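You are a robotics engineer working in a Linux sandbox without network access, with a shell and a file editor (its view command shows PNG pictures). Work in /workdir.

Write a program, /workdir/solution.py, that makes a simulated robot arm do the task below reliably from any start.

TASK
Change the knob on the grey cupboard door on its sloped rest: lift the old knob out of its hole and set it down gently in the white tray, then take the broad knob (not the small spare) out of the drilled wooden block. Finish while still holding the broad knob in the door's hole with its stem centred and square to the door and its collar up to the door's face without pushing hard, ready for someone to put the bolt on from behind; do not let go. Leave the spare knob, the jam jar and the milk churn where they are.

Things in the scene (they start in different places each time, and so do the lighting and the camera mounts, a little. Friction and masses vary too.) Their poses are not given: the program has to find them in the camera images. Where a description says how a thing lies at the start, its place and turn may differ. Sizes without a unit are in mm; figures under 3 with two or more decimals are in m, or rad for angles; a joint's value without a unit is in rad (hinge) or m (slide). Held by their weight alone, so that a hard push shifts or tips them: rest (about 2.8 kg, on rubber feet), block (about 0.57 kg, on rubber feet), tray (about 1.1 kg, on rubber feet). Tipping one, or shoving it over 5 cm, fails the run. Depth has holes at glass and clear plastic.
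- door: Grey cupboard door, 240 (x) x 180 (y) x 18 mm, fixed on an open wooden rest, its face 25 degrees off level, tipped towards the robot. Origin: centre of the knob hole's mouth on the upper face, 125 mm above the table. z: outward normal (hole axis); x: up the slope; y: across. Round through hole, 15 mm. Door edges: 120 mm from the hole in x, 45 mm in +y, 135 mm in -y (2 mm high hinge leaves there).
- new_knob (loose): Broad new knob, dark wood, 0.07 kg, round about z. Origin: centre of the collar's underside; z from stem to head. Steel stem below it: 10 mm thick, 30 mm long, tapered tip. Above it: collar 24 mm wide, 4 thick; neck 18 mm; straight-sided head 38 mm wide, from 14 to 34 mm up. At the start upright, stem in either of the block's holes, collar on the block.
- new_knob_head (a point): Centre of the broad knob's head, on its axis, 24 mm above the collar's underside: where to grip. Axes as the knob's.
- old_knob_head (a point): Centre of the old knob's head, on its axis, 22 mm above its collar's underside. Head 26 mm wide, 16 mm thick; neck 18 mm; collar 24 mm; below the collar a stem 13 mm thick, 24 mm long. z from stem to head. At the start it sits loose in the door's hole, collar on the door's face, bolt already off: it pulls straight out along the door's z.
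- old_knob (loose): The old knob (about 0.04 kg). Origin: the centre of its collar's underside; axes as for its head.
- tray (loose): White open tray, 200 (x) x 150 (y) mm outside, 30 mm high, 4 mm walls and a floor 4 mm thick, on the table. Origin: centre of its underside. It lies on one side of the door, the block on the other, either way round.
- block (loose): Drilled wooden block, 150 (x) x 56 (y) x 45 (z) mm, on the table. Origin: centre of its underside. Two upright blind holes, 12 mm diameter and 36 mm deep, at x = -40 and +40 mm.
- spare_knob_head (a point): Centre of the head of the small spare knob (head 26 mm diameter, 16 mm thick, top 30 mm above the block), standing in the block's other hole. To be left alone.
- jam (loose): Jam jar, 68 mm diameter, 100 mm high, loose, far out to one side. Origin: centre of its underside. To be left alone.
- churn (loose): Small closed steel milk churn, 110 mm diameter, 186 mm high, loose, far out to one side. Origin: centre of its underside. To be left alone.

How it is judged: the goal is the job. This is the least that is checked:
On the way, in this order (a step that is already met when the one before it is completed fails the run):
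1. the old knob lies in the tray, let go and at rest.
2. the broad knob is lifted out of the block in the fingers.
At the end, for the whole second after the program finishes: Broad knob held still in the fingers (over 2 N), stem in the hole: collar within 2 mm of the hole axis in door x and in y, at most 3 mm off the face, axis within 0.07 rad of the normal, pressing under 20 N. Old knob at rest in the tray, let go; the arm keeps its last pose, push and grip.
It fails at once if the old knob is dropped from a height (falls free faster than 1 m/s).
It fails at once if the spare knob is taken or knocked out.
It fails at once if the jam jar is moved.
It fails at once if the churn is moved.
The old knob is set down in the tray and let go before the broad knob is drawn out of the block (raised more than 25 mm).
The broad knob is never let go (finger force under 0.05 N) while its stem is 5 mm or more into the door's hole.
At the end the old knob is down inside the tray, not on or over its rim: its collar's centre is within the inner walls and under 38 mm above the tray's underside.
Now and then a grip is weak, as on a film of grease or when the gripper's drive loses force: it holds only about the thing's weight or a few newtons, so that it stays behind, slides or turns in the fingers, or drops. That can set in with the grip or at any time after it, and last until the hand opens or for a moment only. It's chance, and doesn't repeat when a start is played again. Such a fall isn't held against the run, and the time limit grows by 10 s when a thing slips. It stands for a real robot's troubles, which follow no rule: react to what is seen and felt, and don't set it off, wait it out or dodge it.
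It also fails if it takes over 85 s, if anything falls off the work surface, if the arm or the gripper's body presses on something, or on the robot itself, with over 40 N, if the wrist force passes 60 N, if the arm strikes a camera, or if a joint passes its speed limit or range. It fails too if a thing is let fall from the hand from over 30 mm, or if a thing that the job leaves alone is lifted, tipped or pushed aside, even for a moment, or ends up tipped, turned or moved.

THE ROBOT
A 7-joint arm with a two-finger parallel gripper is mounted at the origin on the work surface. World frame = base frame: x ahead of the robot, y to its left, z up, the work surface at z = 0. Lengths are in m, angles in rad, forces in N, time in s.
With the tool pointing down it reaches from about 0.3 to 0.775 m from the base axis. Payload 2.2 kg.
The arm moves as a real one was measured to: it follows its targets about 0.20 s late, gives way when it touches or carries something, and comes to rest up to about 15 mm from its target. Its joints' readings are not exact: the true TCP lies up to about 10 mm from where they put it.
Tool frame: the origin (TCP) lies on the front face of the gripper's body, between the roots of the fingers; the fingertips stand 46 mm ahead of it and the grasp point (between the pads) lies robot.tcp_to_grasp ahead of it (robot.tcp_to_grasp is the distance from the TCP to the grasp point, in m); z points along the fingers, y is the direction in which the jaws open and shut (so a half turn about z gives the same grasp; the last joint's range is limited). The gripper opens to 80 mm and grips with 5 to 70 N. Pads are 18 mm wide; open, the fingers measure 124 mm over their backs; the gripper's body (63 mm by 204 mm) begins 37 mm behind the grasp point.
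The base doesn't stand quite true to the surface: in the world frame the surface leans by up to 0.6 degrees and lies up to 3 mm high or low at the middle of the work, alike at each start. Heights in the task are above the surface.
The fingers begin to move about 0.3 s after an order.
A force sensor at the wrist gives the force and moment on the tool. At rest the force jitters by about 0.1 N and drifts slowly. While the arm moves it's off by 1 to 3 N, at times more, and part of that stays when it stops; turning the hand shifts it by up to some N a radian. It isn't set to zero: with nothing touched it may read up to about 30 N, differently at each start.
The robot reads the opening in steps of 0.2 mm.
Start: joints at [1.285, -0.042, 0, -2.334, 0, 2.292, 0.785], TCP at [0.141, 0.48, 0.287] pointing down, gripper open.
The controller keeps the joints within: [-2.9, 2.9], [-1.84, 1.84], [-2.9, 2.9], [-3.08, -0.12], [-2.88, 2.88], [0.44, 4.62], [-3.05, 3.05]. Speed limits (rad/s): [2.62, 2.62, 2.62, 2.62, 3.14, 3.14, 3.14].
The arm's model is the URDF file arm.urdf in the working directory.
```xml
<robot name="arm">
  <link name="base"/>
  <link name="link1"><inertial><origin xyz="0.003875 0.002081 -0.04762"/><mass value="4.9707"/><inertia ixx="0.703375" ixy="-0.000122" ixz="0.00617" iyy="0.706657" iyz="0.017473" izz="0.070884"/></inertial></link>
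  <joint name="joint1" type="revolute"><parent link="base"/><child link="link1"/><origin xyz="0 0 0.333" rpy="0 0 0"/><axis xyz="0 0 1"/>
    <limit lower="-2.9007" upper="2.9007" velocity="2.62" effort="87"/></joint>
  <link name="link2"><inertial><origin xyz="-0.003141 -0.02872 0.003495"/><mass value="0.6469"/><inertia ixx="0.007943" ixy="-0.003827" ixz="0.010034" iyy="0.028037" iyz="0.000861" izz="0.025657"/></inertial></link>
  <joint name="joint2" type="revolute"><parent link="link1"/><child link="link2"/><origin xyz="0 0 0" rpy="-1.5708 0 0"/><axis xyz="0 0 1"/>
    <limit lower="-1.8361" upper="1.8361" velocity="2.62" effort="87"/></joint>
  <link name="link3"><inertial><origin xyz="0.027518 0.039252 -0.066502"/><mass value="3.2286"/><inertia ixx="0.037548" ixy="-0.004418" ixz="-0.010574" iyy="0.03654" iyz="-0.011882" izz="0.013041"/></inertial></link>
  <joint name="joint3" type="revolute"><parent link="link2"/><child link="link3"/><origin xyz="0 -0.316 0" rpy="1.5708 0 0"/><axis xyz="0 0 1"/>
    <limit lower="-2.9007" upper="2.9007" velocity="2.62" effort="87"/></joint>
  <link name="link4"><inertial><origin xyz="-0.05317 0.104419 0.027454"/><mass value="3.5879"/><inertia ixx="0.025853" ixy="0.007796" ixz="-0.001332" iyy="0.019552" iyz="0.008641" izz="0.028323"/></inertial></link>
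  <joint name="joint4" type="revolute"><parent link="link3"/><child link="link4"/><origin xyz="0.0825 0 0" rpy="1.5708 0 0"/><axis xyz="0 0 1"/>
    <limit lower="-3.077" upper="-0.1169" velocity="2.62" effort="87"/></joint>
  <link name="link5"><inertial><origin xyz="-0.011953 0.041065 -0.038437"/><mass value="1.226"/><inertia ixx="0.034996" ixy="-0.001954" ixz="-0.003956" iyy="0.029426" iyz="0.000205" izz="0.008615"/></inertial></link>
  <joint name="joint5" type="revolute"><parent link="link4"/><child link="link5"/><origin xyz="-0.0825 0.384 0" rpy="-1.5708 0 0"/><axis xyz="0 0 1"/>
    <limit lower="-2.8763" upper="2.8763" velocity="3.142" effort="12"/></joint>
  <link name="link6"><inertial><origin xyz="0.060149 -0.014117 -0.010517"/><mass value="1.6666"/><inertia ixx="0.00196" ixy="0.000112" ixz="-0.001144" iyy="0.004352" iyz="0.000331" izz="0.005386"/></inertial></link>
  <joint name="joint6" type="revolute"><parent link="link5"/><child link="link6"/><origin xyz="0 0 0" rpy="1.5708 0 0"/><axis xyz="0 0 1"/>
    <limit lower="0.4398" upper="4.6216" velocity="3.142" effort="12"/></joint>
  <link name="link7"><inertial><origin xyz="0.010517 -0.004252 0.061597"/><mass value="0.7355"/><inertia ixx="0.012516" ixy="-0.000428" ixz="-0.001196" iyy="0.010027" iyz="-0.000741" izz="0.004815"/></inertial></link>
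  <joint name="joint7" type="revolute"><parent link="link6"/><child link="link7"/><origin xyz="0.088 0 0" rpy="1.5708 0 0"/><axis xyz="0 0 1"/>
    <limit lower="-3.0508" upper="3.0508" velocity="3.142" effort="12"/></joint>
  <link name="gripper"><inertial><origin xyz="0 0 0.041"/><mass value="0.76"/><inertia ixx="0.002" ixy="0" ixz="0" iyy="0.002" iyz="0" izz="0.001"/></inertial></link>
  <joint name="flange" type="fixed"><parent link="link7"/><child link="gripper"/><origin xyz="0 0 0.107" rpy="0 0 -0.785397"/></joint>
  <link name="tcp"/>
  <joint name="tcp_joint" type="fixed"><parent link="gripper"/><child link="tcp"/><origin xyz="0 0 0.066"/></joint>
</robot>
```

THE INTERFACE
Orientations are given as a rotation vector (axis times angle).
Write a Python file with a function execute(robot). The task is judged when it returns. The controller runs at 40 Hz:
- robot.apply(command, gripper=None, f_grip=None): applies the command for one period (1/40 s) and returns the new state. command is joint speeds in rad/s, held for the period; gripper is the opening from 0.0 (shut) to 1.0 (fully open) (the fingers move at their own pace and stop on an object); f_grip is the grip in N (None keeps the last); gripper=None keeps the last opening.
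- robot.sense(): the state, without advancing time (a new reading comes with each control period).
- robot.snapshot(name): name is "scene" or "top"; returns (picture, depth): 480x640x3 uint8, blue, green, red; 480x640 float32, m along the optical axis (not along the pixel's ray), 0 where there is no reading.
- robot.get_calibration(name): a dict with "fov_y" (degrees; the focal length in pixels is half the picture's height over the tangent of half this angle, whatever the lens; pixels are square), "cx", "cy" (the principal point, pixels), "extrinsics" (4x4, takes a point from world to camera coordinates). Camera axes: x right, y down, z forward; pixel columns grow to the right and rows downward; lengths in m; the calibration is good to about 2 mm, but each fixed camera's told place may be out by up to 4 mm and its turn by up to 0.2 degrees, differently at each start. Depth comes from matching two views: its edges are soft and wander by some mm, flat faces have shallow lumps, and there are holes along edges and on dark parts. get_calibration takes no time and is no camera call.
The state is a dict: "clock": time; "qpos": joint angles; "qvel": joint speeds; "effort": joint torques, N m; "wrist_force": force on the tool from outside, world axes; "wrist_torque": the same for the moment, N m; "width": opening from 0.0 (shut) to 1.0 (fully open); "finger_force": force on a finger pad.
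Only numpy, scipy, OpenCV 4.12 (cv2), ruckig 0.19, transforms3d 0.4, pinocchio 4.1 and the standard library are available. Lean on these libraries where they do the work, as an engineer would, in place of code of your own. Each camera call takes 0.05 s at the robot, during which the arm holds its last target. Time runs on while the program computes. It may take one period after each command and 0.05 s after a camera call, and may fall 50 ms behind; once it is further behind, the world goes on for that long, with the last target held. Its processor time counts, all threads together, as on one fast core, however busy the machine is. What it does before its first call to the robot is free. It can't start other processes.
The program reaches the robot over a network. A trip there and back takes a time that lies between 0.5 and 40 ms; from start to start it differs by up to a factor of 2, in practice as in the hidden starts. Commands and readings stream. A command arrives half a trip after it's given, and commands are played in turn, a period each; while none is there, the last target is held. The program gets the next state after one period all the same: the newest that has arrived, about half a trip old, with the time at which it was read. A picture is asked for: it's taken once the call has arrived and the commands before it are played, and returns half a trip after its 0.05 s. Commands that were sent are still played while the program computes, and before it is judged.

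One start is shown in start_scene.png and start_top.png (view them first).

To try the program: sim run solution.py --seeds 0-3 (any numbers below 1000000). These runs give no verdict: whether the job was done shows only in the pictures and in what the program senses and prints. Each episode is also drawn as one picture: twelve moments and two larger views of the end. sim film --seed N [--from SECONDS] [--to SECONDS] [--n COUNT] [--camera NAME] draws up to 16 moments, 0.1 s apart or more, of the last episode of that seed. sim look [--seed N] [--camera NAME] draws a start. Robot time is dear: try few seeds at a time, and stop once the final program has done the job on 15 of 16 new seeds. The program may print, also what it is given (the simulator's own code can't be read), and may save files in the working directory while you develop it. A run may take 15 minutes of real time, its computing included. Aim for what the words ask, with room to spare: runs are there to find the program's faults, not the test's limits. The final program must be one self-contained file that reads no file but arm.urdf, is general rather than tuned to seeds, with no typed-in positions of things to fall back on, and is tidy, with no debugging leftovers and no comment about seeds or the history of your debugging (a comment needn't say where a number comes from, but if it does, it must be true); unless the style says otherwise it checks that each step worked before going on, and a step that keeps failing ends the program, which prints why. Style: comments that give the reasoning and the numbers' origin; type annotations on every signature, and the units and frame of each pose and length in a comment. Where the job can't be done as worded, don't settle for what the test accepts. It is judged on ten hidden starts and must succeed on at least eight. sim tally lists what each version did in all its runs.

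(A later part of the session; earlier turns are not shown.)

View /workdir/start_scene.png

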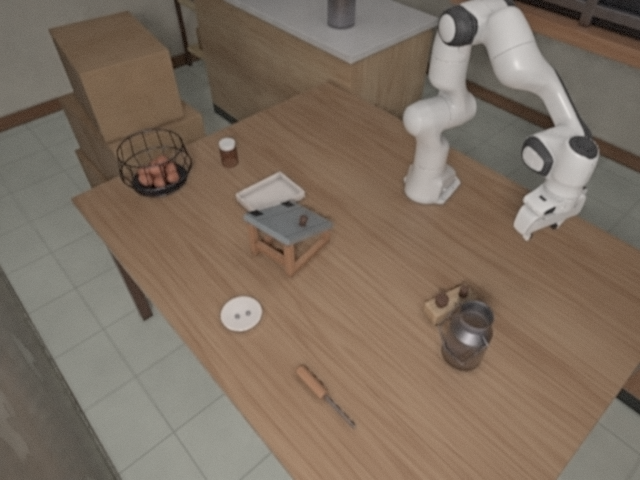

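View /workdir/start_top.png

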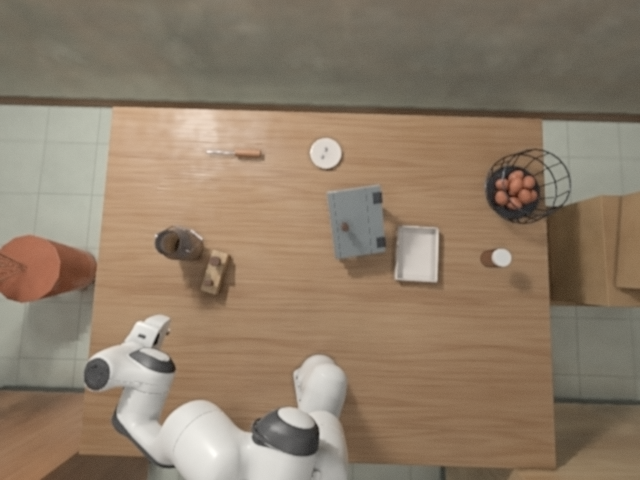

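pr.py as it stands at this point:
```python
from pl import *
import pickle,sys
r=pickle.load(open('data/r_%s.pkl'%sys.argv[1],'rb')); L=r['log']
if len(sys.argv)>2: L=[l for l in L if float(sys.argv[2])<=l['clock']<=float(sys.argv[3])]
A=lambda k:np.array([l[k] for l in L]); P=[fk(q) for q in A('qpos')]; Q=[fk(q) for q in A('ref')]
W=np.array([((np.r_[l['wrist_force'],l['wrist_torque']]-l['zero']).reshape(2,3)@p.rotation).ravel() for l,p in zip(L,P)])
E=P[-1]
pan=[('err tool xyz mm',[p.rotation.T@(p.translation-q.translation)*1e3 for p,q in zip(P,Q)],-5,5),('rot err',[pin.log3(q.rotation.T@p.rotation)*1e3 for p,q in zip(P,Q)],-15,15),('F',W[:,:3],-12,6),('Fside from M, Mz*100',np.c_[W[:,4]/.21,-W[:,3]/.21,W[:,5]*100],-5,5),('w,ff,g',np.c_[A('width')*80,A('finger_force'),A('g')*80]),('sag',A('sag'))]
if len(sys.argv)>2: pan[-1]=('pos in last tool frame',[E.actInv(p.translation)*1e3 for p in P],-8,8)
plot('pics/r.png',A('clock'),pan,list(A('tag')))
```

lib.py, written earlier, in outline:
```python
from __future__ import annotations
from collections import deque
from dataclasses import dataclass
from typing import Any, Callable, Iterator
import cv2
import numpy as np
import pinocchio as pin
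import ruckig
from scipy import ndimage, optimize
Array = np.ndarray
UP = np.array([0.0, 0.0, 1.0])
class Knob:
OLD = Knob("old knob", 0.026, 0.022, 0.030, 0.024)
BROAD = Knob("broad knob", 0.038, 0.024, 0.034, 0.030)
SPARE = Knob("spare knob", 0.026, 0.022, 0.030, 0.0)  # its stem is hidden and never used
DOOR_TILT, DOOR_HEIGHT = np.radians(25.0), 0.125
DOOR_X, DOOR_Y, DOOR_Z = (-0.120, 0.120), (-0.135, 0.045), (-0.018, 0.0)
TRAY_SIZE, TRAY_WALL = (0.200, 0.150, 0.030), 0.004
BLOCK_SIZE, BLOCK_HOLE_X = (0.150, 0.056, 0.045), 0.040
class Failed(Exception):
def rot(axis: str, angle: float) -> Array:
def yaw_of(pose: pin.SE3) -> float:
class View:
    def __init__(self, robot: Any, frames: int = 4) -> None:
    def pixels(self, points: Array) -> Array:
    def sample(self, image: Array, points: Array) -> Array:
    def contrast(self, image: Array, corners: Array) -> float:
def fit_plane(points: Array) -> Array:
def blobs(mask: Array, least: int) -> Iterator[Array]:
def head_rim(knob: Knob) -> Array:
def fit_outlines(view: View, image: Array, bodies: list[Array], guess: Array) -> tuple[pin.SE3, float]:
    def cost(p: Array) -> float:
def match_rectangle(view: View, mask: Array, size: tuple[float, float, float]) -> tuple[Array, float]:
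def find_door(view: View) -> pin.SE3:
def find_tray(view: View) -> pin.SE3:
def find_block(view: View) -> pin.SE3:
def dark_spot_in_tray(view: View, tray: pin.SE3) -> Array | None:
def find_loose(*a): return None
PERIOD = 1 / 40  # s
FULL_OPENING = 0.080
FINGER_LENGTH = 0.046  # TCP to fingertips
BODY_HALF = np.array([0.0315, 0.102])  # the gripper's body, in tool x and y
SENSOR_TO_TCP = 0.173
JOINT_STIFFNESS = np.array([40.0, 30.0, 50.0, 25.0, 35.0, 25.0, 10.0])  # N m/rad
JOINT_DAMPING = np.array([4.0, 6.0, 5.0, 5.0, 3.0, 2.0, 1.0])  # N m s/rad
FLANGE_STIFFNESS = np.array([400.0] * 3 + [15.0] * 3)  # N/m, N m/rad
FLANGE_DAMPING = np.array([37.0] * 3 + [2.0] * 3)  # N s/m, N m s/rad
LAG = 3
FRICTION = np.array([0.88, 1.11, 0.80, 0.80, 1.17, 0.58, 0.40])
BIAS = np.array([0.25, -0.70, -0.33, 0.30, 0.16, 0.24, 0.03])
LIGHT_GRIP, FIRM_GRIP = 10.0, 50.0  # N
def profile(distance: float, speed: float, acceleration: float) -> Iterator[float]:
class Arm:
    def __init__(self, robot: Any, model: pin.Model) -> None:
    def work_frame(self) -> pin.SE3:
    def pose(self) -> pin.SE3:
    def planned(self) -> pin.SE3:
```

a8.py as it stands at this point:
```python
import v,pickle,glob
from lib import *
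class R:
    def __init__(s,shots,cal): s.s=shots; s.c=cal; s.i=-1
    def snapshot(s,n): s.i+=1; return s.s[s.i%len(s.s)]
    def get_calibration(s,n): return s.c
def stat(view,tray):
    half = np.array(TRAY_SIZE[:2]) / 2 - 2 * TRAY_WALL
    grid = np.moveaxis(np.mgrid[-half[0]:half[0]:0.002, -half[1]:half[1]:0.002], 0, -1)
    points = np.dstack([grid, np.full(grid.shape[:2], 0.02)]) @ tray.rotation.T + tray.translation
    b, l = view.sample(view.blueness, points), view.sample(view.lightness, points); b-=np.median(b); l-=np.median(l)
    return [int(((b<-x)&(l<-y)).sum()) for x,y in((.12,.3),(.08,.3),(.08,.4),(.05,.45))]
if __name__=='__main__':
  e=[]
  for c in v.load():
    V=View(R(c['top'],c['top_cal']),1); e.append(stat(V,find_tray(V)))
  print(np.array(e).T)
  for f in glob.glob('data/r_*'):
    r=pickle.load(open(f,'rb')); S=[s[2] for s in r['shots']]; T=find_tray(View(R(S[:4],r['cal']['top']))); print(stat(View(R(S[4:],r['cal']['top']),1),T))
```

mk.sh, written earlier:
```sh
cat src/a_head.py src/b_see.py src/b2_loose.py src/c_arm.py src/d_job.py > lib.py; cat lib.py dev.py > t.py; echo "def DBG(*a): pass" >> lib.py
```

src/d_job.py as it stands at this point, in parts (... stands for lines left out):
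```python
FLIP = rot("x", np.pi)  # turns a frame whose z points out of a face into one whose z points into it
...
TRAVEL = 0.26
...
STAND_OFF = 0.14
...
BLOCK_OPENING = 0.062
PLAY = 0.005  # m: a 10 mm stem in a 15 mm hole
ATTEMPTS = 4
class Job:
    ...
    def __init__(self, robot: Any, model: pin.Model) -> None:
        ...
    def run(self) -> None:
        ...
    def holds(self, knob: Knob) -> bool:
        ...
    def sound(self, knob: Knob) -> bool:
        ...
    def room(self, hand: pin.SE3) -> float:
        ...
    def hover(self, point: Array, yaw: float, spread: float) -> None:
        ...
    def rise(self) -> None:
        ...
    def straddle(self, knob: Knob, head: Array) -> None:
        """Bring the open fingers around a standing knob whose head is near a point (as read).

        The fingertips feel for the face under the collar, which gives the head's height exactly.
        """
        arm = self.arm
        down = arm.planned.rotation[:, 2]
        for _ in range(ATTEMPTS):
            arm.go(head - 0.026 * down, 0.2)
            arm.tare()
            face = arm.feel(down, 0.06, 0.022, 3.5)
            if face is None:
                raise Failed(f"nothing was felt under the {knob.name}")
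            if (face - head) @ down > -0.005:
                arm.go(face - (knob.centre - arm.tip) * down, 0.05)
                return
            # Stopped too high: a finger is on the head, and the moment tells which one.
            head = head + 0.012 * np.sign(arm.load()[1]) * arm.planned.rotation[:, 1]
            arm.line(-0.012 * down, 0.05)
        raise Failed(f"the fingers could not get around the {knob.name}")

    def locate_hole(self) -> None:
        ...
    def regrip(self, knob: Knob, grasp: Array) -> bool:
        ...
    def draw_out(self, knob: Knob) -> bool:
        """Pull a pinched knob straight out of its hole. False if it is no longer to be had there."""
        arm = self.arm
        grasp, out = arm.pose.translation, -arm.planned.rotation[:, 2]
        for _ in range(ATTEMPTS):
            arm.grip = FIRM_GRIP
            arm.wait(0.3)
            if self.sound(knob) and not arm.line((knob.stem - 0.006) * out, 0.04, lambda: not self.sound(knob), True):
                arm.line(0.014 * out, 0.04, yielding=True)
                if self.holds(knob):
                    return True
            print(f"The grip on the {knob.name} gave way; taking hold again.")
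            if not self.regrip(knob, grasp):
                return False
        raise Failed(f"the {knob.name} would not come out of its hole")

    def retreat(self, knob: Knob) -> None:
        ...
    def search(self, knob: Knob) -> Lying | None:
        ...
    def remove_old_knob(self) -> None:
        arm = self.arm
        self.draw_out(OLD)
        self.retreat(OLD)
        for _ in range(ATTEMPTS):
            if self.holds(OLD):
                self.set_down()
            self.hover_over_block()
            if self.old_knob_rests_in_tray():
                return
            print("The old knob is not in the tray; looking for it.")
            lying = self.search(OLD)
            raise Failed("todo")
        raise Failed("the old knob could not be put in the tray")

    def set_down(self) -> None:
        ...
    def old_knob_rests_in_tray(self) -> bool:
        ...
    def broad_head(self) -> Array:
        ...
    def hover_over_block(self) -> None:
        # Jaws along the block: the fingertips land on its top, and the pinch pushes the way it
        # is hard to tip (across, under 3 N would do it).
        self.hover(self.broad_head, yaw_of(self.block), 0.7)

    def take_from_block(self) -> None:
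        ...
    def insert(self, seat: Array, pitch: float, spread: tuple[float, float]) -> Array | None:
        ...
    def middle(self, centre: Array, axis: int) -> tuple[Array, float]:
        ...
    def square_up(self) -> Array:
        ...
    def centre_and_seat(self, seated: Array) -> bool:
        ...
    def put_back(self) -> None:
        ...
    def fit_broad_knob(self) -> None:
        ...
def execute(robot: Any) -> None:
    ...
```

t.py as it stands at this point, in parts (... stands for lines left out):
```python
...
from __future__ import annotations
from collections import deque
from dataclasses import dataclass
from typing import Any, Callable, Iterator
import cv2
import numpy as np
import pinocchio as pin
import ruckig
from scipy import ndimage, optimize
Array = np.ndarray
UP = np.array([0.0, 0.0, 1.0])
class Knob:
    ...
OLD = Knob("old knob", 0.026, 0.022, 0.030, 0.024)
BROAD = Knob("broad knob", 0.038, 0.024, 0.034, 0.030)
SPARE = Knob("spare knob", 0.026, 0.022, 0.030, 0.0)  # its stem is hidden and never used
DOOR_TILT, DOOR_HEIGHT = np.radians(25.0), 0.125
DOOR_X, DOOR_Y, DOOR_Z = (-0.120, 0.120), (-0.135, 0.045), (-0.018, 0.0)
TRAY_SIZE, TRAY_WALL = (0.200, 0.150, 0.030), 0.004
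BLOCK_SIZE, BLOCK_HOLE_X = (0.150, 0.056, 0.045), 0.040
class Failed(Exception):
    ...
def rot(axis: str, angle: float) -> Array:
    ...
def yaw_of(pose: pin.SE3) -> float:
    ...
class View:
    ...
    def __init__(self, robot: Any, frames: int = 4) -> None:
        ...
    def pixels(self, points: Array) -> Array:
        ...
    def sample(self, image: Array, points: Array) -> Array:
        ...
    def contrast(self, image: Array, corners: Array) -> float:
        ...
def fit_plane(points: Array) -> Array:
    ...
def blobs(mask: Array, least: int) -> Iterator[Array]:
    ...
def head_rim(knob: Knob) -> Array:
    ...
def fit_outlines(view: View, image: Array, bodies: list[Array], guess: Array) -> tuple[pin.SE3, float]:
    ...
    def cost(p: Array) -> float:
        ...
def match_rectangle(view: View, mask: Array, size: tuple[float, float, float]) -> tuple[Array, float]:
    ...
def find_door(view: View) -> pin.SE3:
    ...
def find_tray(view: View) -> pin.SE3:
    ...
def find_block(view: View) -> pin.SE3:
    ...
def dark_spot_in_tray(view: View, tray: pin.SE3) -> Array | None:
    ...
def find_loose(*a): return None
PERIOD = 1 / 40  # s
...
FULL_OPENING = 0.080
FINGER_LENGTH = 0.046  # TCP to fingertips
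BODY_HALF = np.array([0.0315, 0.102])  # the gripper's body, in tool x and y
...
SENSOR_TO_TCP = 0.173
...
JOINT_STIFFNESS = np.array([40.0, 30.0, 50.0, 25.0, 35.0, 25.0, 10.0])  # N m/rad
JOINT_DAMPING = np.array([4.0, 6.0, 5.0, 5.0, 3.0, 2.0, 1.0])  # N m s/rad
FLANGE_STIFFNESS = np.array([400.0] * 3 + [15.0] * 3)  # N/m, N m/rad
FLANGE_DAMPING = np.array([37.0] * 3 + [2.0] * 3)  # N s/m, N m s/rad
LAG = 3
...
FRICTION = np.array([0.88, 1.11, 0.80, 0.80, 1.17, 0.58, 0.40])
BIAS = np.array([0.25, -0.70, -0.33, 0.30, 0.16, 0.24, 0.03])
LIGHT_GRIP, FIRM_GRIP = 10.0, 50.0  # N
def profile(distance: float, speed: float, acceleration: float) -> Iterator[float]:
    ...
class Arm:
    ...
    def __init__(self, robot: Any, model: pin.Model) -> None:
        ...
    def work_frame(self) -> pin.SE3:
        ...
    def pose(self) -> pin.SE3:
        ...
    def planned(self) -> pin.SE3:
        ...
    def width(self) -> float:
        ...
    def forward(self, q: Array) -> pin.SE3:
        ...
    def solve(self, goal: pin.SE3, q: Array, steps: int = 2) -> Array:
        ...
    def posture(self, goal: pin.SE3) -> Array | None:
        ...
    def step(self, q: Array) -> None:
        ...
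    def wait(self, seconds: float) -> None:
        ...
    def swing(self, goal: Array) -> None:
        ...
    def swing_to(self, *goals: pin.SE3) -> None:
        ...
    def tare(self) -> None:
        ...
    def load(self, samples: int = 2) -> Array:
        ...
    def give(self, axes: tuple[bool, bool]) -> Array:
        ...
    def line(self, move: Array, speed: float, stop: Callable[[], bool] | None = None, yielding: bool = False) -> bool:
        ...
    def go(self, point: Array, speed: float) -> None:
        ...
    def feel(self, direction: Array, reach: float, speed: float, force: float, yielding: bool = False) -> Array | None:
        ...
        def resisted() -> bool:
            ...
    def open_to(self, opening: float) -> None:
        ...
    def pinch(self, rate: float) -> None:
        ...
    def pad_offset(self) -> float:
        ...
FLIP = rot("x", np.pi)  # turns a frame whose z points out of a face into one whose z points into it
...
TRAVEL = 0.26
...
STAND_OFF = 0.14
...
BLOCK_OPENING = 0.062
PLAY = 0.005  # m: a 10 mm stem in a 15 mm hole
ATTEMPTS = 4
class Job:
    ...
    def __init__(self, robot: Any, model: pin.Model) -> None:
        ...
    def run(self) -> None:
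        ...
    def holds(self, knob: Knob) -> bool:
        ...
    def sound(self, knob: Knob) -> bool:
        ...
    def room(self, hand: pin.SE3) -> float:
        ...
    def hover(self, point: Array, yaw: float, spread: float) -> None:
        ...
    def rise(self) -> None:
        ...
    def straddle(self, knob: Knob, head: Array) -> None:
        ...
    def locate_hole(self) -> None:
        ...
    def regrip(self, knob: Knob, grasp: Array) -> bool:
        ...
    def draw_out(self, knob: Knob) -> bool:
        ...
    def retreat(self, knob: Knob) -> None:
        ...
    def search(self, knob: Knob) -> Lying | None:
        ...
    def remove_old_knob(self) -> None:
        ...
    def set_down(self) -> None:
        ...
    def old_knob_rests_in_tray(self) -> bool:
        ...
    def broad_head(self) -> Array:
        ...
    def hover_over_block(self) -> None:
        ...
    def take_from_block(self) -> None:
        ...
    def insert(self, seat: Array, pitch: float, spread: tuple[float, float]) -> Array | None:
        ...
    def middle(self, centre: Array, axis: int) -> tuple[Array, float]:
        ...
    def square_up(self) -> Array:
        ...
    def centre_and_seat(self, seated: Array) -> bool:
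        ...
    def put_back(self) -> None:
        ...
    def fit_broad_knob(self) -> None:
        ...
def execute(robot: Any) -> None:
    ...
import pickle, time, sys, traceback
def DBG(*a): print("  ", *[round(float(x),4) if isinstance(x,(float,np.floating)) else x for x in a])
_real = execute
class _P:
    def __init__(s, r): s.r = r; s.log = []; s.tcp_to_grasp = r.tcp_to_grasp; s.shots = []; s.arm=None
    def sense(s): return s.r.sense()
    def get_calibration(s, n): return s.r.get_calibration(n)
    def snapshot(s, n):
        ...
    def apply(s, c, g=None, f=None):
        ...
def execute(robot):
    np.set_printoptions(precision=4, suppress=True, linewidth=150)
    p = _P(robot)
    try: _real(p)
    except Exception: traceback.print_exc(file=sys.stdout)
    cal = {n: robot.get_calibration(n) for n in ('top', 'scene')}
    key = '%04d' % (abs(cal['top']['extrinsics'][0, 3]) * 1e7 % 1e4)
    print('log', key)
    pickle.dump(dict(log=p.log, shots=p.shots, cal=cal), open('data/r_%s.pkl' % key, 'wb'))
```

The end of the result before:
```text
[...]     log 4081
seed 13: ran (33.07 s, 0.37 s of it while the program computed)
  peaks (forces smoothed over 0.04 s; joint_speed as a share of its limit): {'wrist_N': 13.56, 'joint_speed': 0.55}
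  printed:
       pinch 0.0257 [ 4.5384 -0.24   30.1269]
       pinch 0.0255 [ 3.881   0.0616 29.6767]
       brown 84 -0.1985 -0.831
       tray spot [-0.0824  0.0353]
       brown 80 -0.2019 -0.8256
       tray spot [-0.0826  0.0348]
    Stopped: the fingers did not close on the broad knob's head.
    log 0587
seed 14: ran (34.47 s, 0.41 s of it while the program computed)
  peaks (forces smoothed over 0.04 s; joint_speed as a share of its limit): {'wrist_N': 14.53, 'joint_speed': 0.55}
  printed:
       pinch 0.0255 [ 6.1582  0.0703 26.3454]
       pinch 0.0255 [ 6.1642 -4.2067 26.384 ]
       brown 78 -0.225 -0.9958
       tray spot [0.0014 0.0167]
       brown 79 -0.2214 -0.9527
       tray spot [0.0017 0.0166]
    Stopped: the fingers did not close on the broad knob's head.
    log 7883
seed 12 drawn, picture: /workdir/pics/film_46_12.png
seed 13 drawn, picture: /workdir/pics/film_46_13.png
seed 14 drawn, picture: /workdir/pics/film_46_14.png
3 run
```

```bash
cd /workdir; python pr.py 4081 14 40
```

View /workdir/pics/r.png

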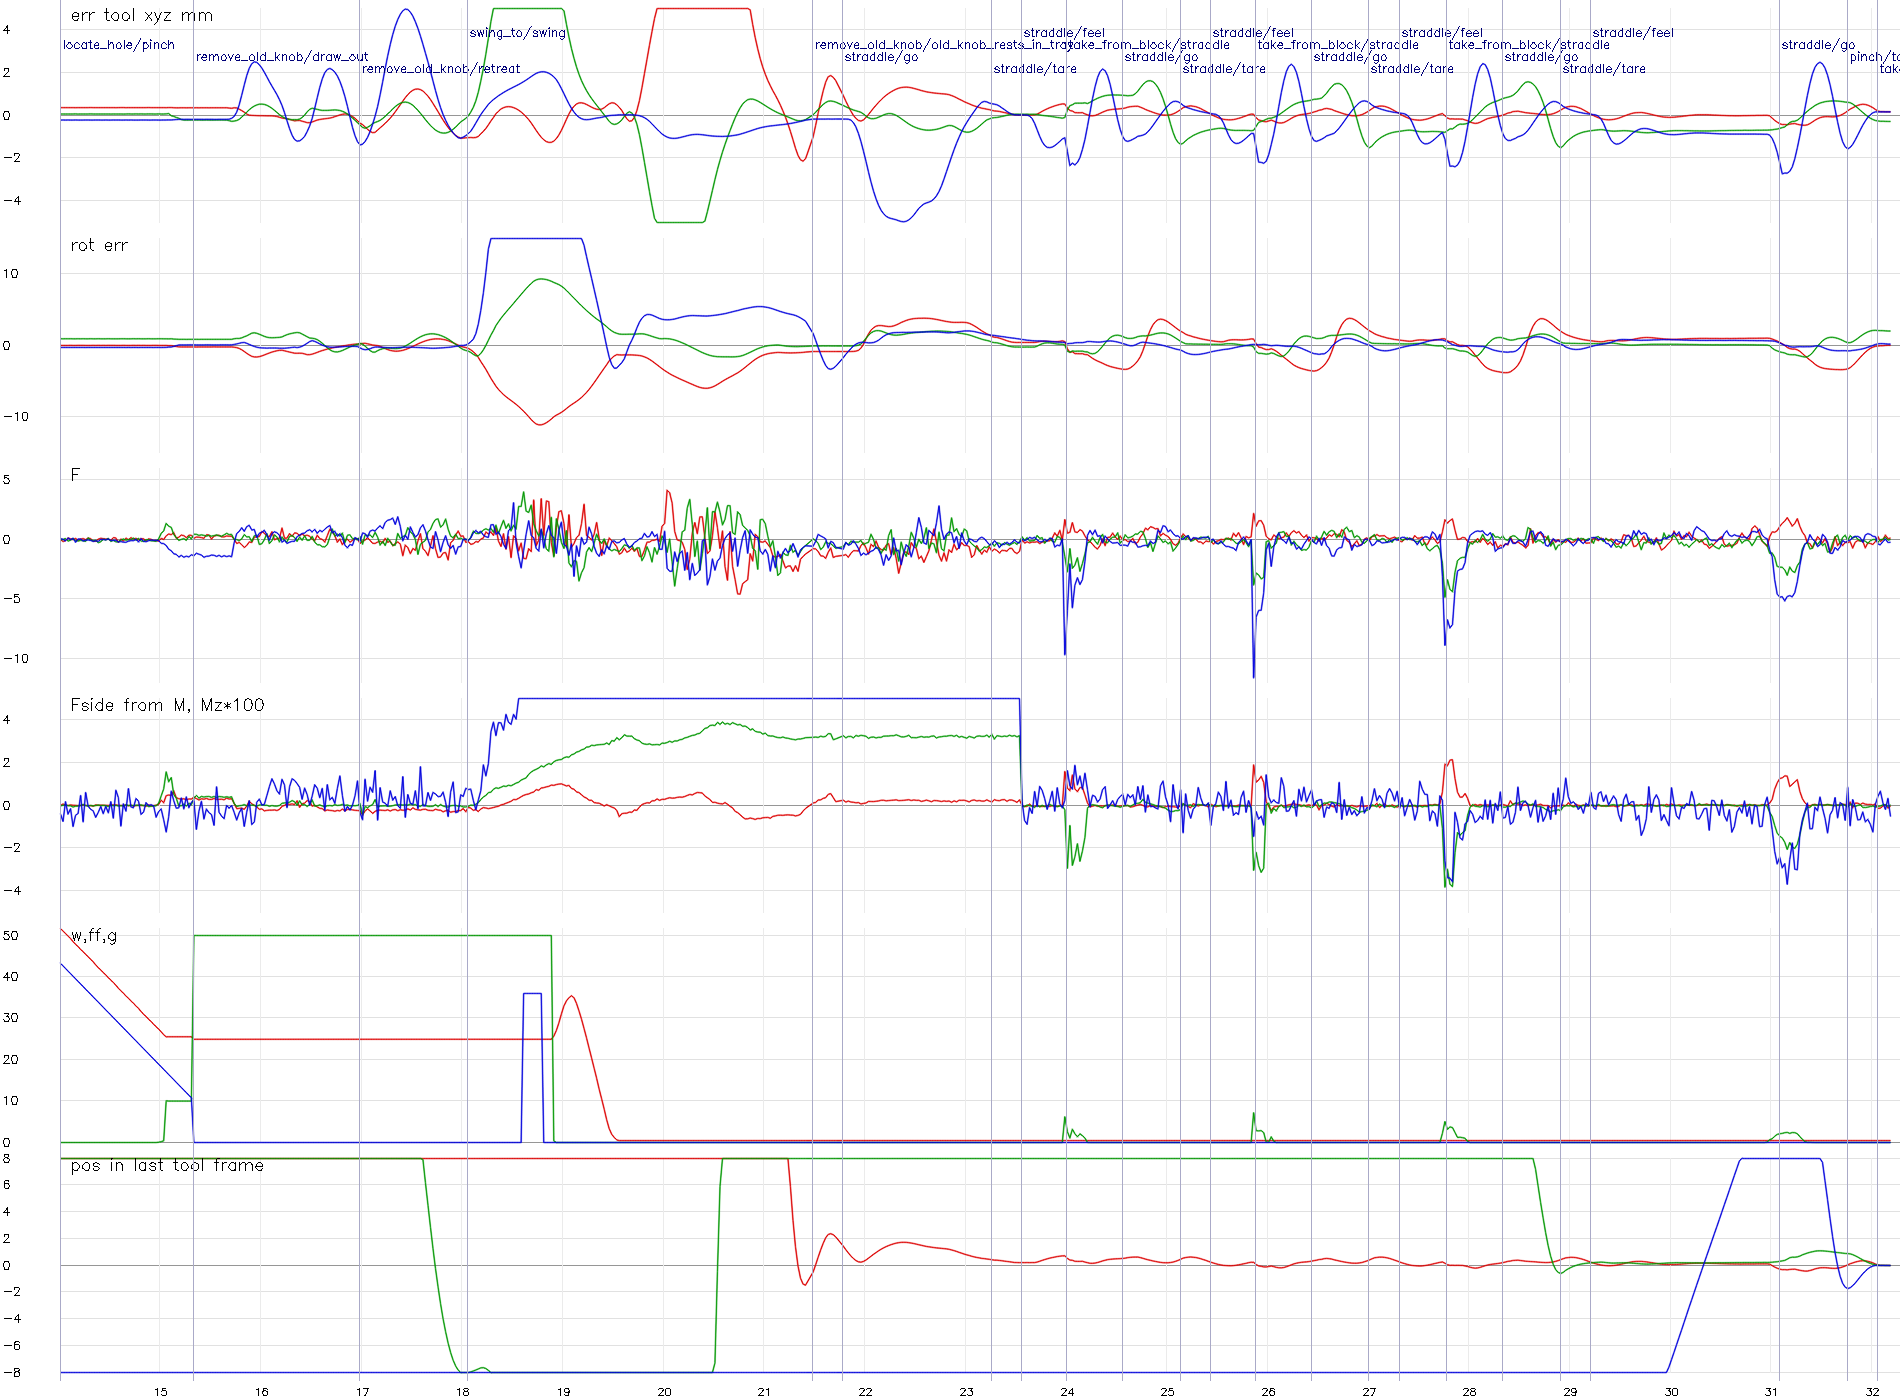

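```bash
cd /workdir; python - <<'E'
s=open('src/d_job.py').read()
s=s.replace('''        for _ in range(ATTEMPTS):
            arm.go(head - 0.026 * down, 0.2)
''','''        # If a finger lands on the head, the hand is off along the jaws: try to either side.
        for aside in (0.0, 0.012, -0.012):
            arm.go(head + aside * arm.planned.rotation[:, 1] - 0.026 * down, 0.2)
''').replace('''            # Stopped too high: a finger is on the head, and the moment tells which one.
            head = head + 0.012 * np.sign(arm.load()[1]) * arm.planned.rotation[:, 1]
''','').replace('''        # Jaws along the block: the fingertips''','''        self.arm.opening = BLOCK_OPENING
        # Jaws along the block: the fingertips''')
open('src/d_job.py','w').write(s)
E
sh mk.sh; python - <<'E'
s=open('t.py').read().replace('''            lying = self.search(OLD)
            raise Failed("todo")''','''            lying = self.search(OLD)
            self.hover_over_block(); return''')
open('t2.py','w').write(s+open('inj_drop.py').read()+"DROP={'old':4,'new':14}\n")
E
F='^ +(door|tray \[|block \[|room)'; sim run t2.py --seeds 12-14 | grep -v -E "$F"
cat > a9.py <<'E'
import sys,pickle
from lib import *
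from a8 import R
rows=[]
for k in sys.argv[1:]:
    r=pickle.load(open('data/r_%s.pkl'%k,'rb')); G={}
    for n,_,x in r['shots']: G.setdefault(n,[]).append(x)
    V=[View(R(g,r['cal']['top'])) for g in G.values() if len(g)==4]; im=[np.mean([x[0] for x in g],0) for g in G.values() if len(g)==4][-1]
    d=V[0].lightness-V[-1].lightness; h=np.where(V[0].valid&V[-1].valid,V[-1].height-V[0].height,-1); b=V[-1].blueness-V[0].blueness
    g=lambda x,a,c:cv2.applyColorMap(np.clip((x-a)/(c-a)*255,0,255).astype(np.uint8),cv2.COLORMAP_TURBO)
    rows.append([cv2.resize(x[160:380,170:470],None,fx=2,fy=2,interpolation=cv2.INTER_CUBIC) for x in(im.astype(np.uint8),g(d,-.2,.8),g(h,-.01,.04))])
cv2.imwrite('pics/d.png',np.vstack([np.hstack(r) for r in rows]))
E
python a9.py 4081 0587 7883
```

View /workdir/pics/d.png

```text
seed 12: ran (52.23 s, 0.53 s of it while the program computed)
  peaks (forces smoothed over 0.04 s; joint_speed as a share of its limit): {'wrist_N': 13.09, 'joint_speed': 0.55}
  printed:
       pinch 0.0257 [ 5.9531 -0.4014 29.0249]
       pinch 0.0255 [ 5.9668 -0.5582 28.9312]
    The grip on the old knob gave way; taking hold again.
       brown 0 -0.1285 -0.6755
       tray spot None
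    The old knob is not in the tray; looking for it.
       block pinch 0.0376 [ 1.7443 -0.1415  1.7931] 0.0022
    Stopped: todo.
    log 4081
seed 13: ran (46.92 s, 0.52 s of it while the program computed)
  peaks (forces smoothed over 0.04 s; joint_speed as a share of its limit): {'wrist_N': 13.57, 'joint_speed': 0.55}
  printed:
       pinch 0.0257 [ 4.5402 -0.2269 30.1337]
       pinch 0.0255 [ 3.8731  0.0782 29.6762]
       brown 0 -0.0572 -0.6388
       tray spot None
    The old knob is not in the tray; looking for it.
       block pinch 0.0376 [ 1.3109 -0.2046  1.0554] 0.0017
    Stopped: todo.
    log 0587
seed 14: ran (52.85 s, 0.53 s of it while the program computed)
  peaks (forces smoothed over 0.04 s; joint_speed as a share of its limit): {'wrist_N': 14.53, 'joint_speed': 0.55}
  printed:
       pinch 0.0255 [ 6.1588  0.0671 26.3458]
       pinch 0.0257 [ 6.1355 -4.3496 26.3702]
    The grip on the old knob gave way; taking hold again.
       brown 0 -0.068 -0.4953
       tray spot None
    The old knob is not in the tray; looking for it.
       block pinch 0.0377 [2.8095 0.3128 0.9817] -0.0043
    Stopped: todo.
    log 7883
seed 12 drawn, picture: /workdir/pics/film_49_12.png
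seed 13 drawn, picture: /workdir/pics/film_49_13.png
seed 14 drawn, picture: /workdir/pics/film_49_14.png
3 run
```

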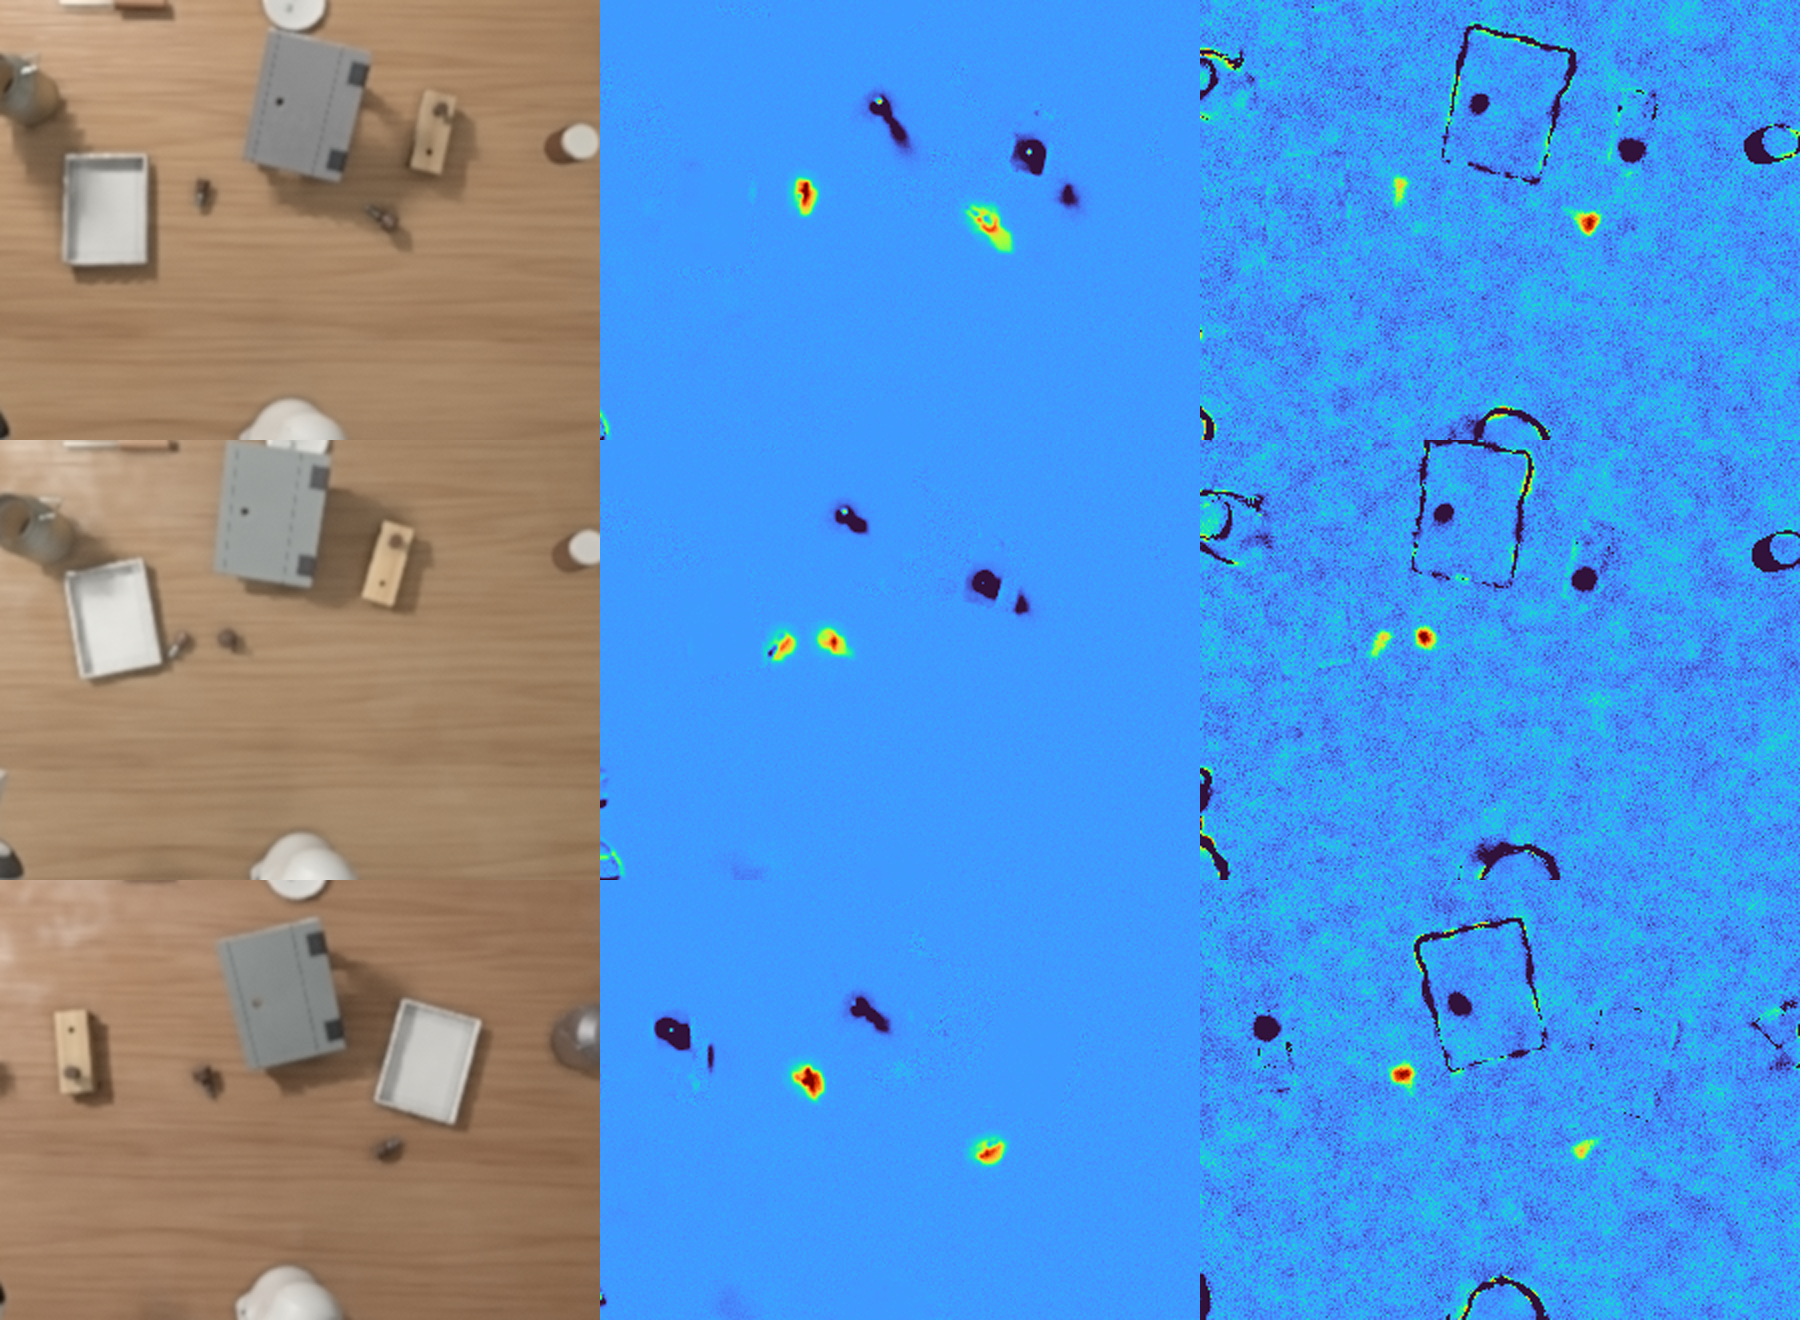

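```bash
cd /workdir; cat > a10.py <<'E'
import sys,pickle
from lib import *
from a8 import R
rows=[]
for k in sys.argv[1:]:
    r=pickle.load(open('data/r_%s.pkl'%k,'rb')); G={}
    L=r['log']; prev=False
    for i,l in enumerate(L):
        w=l['g']==0 and l['width']>.2 and l['finger_force']<.5*l['f'] and l['tag'].find('pinch')<0
        if w and not prev: print(k,l['clock'],l['tag'],[(round(x['finger_force'],1),x['f'],round(x['width']*80,1)) for x in L[i-24:i+30:6]])
        prev=w
    for n,_,x in r['shots']: G.setdefault(n,[]).append(x)
    V=[View(R(g,r['cal']['top'])) for g in G.values() if len(g)==4]; im=[np.mean([x[0] for x in g],0) for g in G.values() if len(g)==4][-1]
    d=V[0].lightness-V[-1].lightness; h=np.where(V[0].valid&V[-1].valid,V[-1].height-V[0].height,0); b=V[-1].blueness-V[0].blueness
    g=lambda x,a,c:cv2.applyColorMap(np.clip((x-a)/(c-a)*255,0,255).astype(np.uint8),cv2.COLORMAP_TURBO)
    for bl in blobs(V[0].work&(d>.2)&(h>.008),12):
        y,x=np.argwhere(bl).mean(0).round().astype(int); print(bl.sum(),h[bl].max(),h[y-12:y+13,x-12:x+13].sum())
        rows.append(np.vstack([cv2.resize(z[y-14:y+15,x-14:x+15],None,fx=10,fy=10,interpolation=cv2.INTER_NEAREST) for z in((im*1.3).clip(0,255).astype(np.uint8),g(d,-.2,.8),g(b,-.2,.3),g(h,-.01,.04))]))
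cv2.imwrite('pics/d.png',np.hstack(rows))
E
python a10.py 4081 0587 7883; mkdir -p keep; cp data/r_{4081,0587,7883}.pkl keep/
```

View /workdir/pics/d.png

```text
4081 16.0 remove_old_knob/draw_out [(0.0, 10.0, 34.8), (0.0, 10.0, 31.0), (0.0, 10.0, 27.4), (10.0, 10.0, 25.5), (11.8, 50.0, 25.4), (4.4, 50.0, 25.7), (4.4, 50.0, 25.7), (4.4, 10.0, 25.7), (4.4, 10.0, 25.7)]
4081 23.275 swing_to/swing [(50.0, 50.0, 24.9), (50.0, 50.0, 24.9), (50.0, 50.0, 24.9), (50.0, 50.0, 24.9), (0.5, 50.0, 25.7), (0.0, 50.0, 35.0), (0.0, 50.0, 27.5), (0.0, 50.0, 12.9), (0.0, 50.0, 1.2)]
4081 45.9833 swing_to/swing [(49.8, 50.0, 36.9), (49.8, 50.0, 36.9), (49.8, 50.0, 36.9), (49.8, 50.0, 36.9), (0.1, 50.0, 37.7), (0.0, 50.0, 47.0), (0.0, 50.0, 39.5), (0.0, 50.0, 24.9), (0.0, 50.0, 10.0)]
55 0.023540916706535762 1.5252410246300985
99 0.03962754489538816 3.212905985401568
0587 18.2917 swing_to/swing [(50.0, 50.0, 24.9), (50.0, 50.0, 24.9), (50.0, 50.0, 24.9), (50.0, 50.0, 24.9), (0.5, 50.0, 25.7), (0.0, 50.0, 35.0), (0.0, 50.0, 27.5), (0.0, 50.0, 12.9), (0.0, 50.0, 1.2)]
0587 41.1 swing_to/swing [(49.8, 50.0, 36.9), (49.8, 50.0, 36.9), (49.8, 50.0, 36.9), (49.8, 50.0, 36.9), (0.1, 50.0, 37.7), (0.0, 50.0, 47.0), (0.0, 50.0, 39.5), (0.0, 50.0, 24.9), (0.0, 50.0, 10.0)]
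81 0.046971233128948686 2.776822426756966
39 0.02383586835398929 1.1920364726100323
7883 16.5917 remove_old_knob/draw_out [(10.0, 10.0, 25.5), (2.8, 10.0, 25.7), (2.7, 10.0, 25.7), (2.7, 10.0, 25.7), (2.7, 50.0, 25.7), (2.7, 50.0, 25.7), (2.7, 50.0, 25.7), (2.7, 50.0, 25.7), (2.7, 10.0, 25.7)]
7883 23.5667 swing_to/swing [(50.0, 50.0, 24.9), (50.0, 50.0, 24.9), (50.0, 50.0, 24.9), (50.0, 50.0, 24.9), (0.6, 50.0, 25.7), (0.0, 50.0, 35.0), (0.0, 50.0, 27.5), (0.0, 50.0, 12.9), (0.0, 50.0, 1.2)]
7883 46.3917 swing_to/swing [(49.7, 50.0, 37.1), (49.7, 50.0, 37.1), (49.7, 50.0, 37.1), (49.7, 50.0, 37.1), (0.6, 50.0, 37.9), (0.0, 50.0, 47.0), (0.0, 50.0, 39.5), (0.0, 50.0, 24.9), (0.0, 50.0, 10.0)]
100 0.03952582287103788 3.209384863929377
48 0.026061343522319452 1.3660383141566133
```

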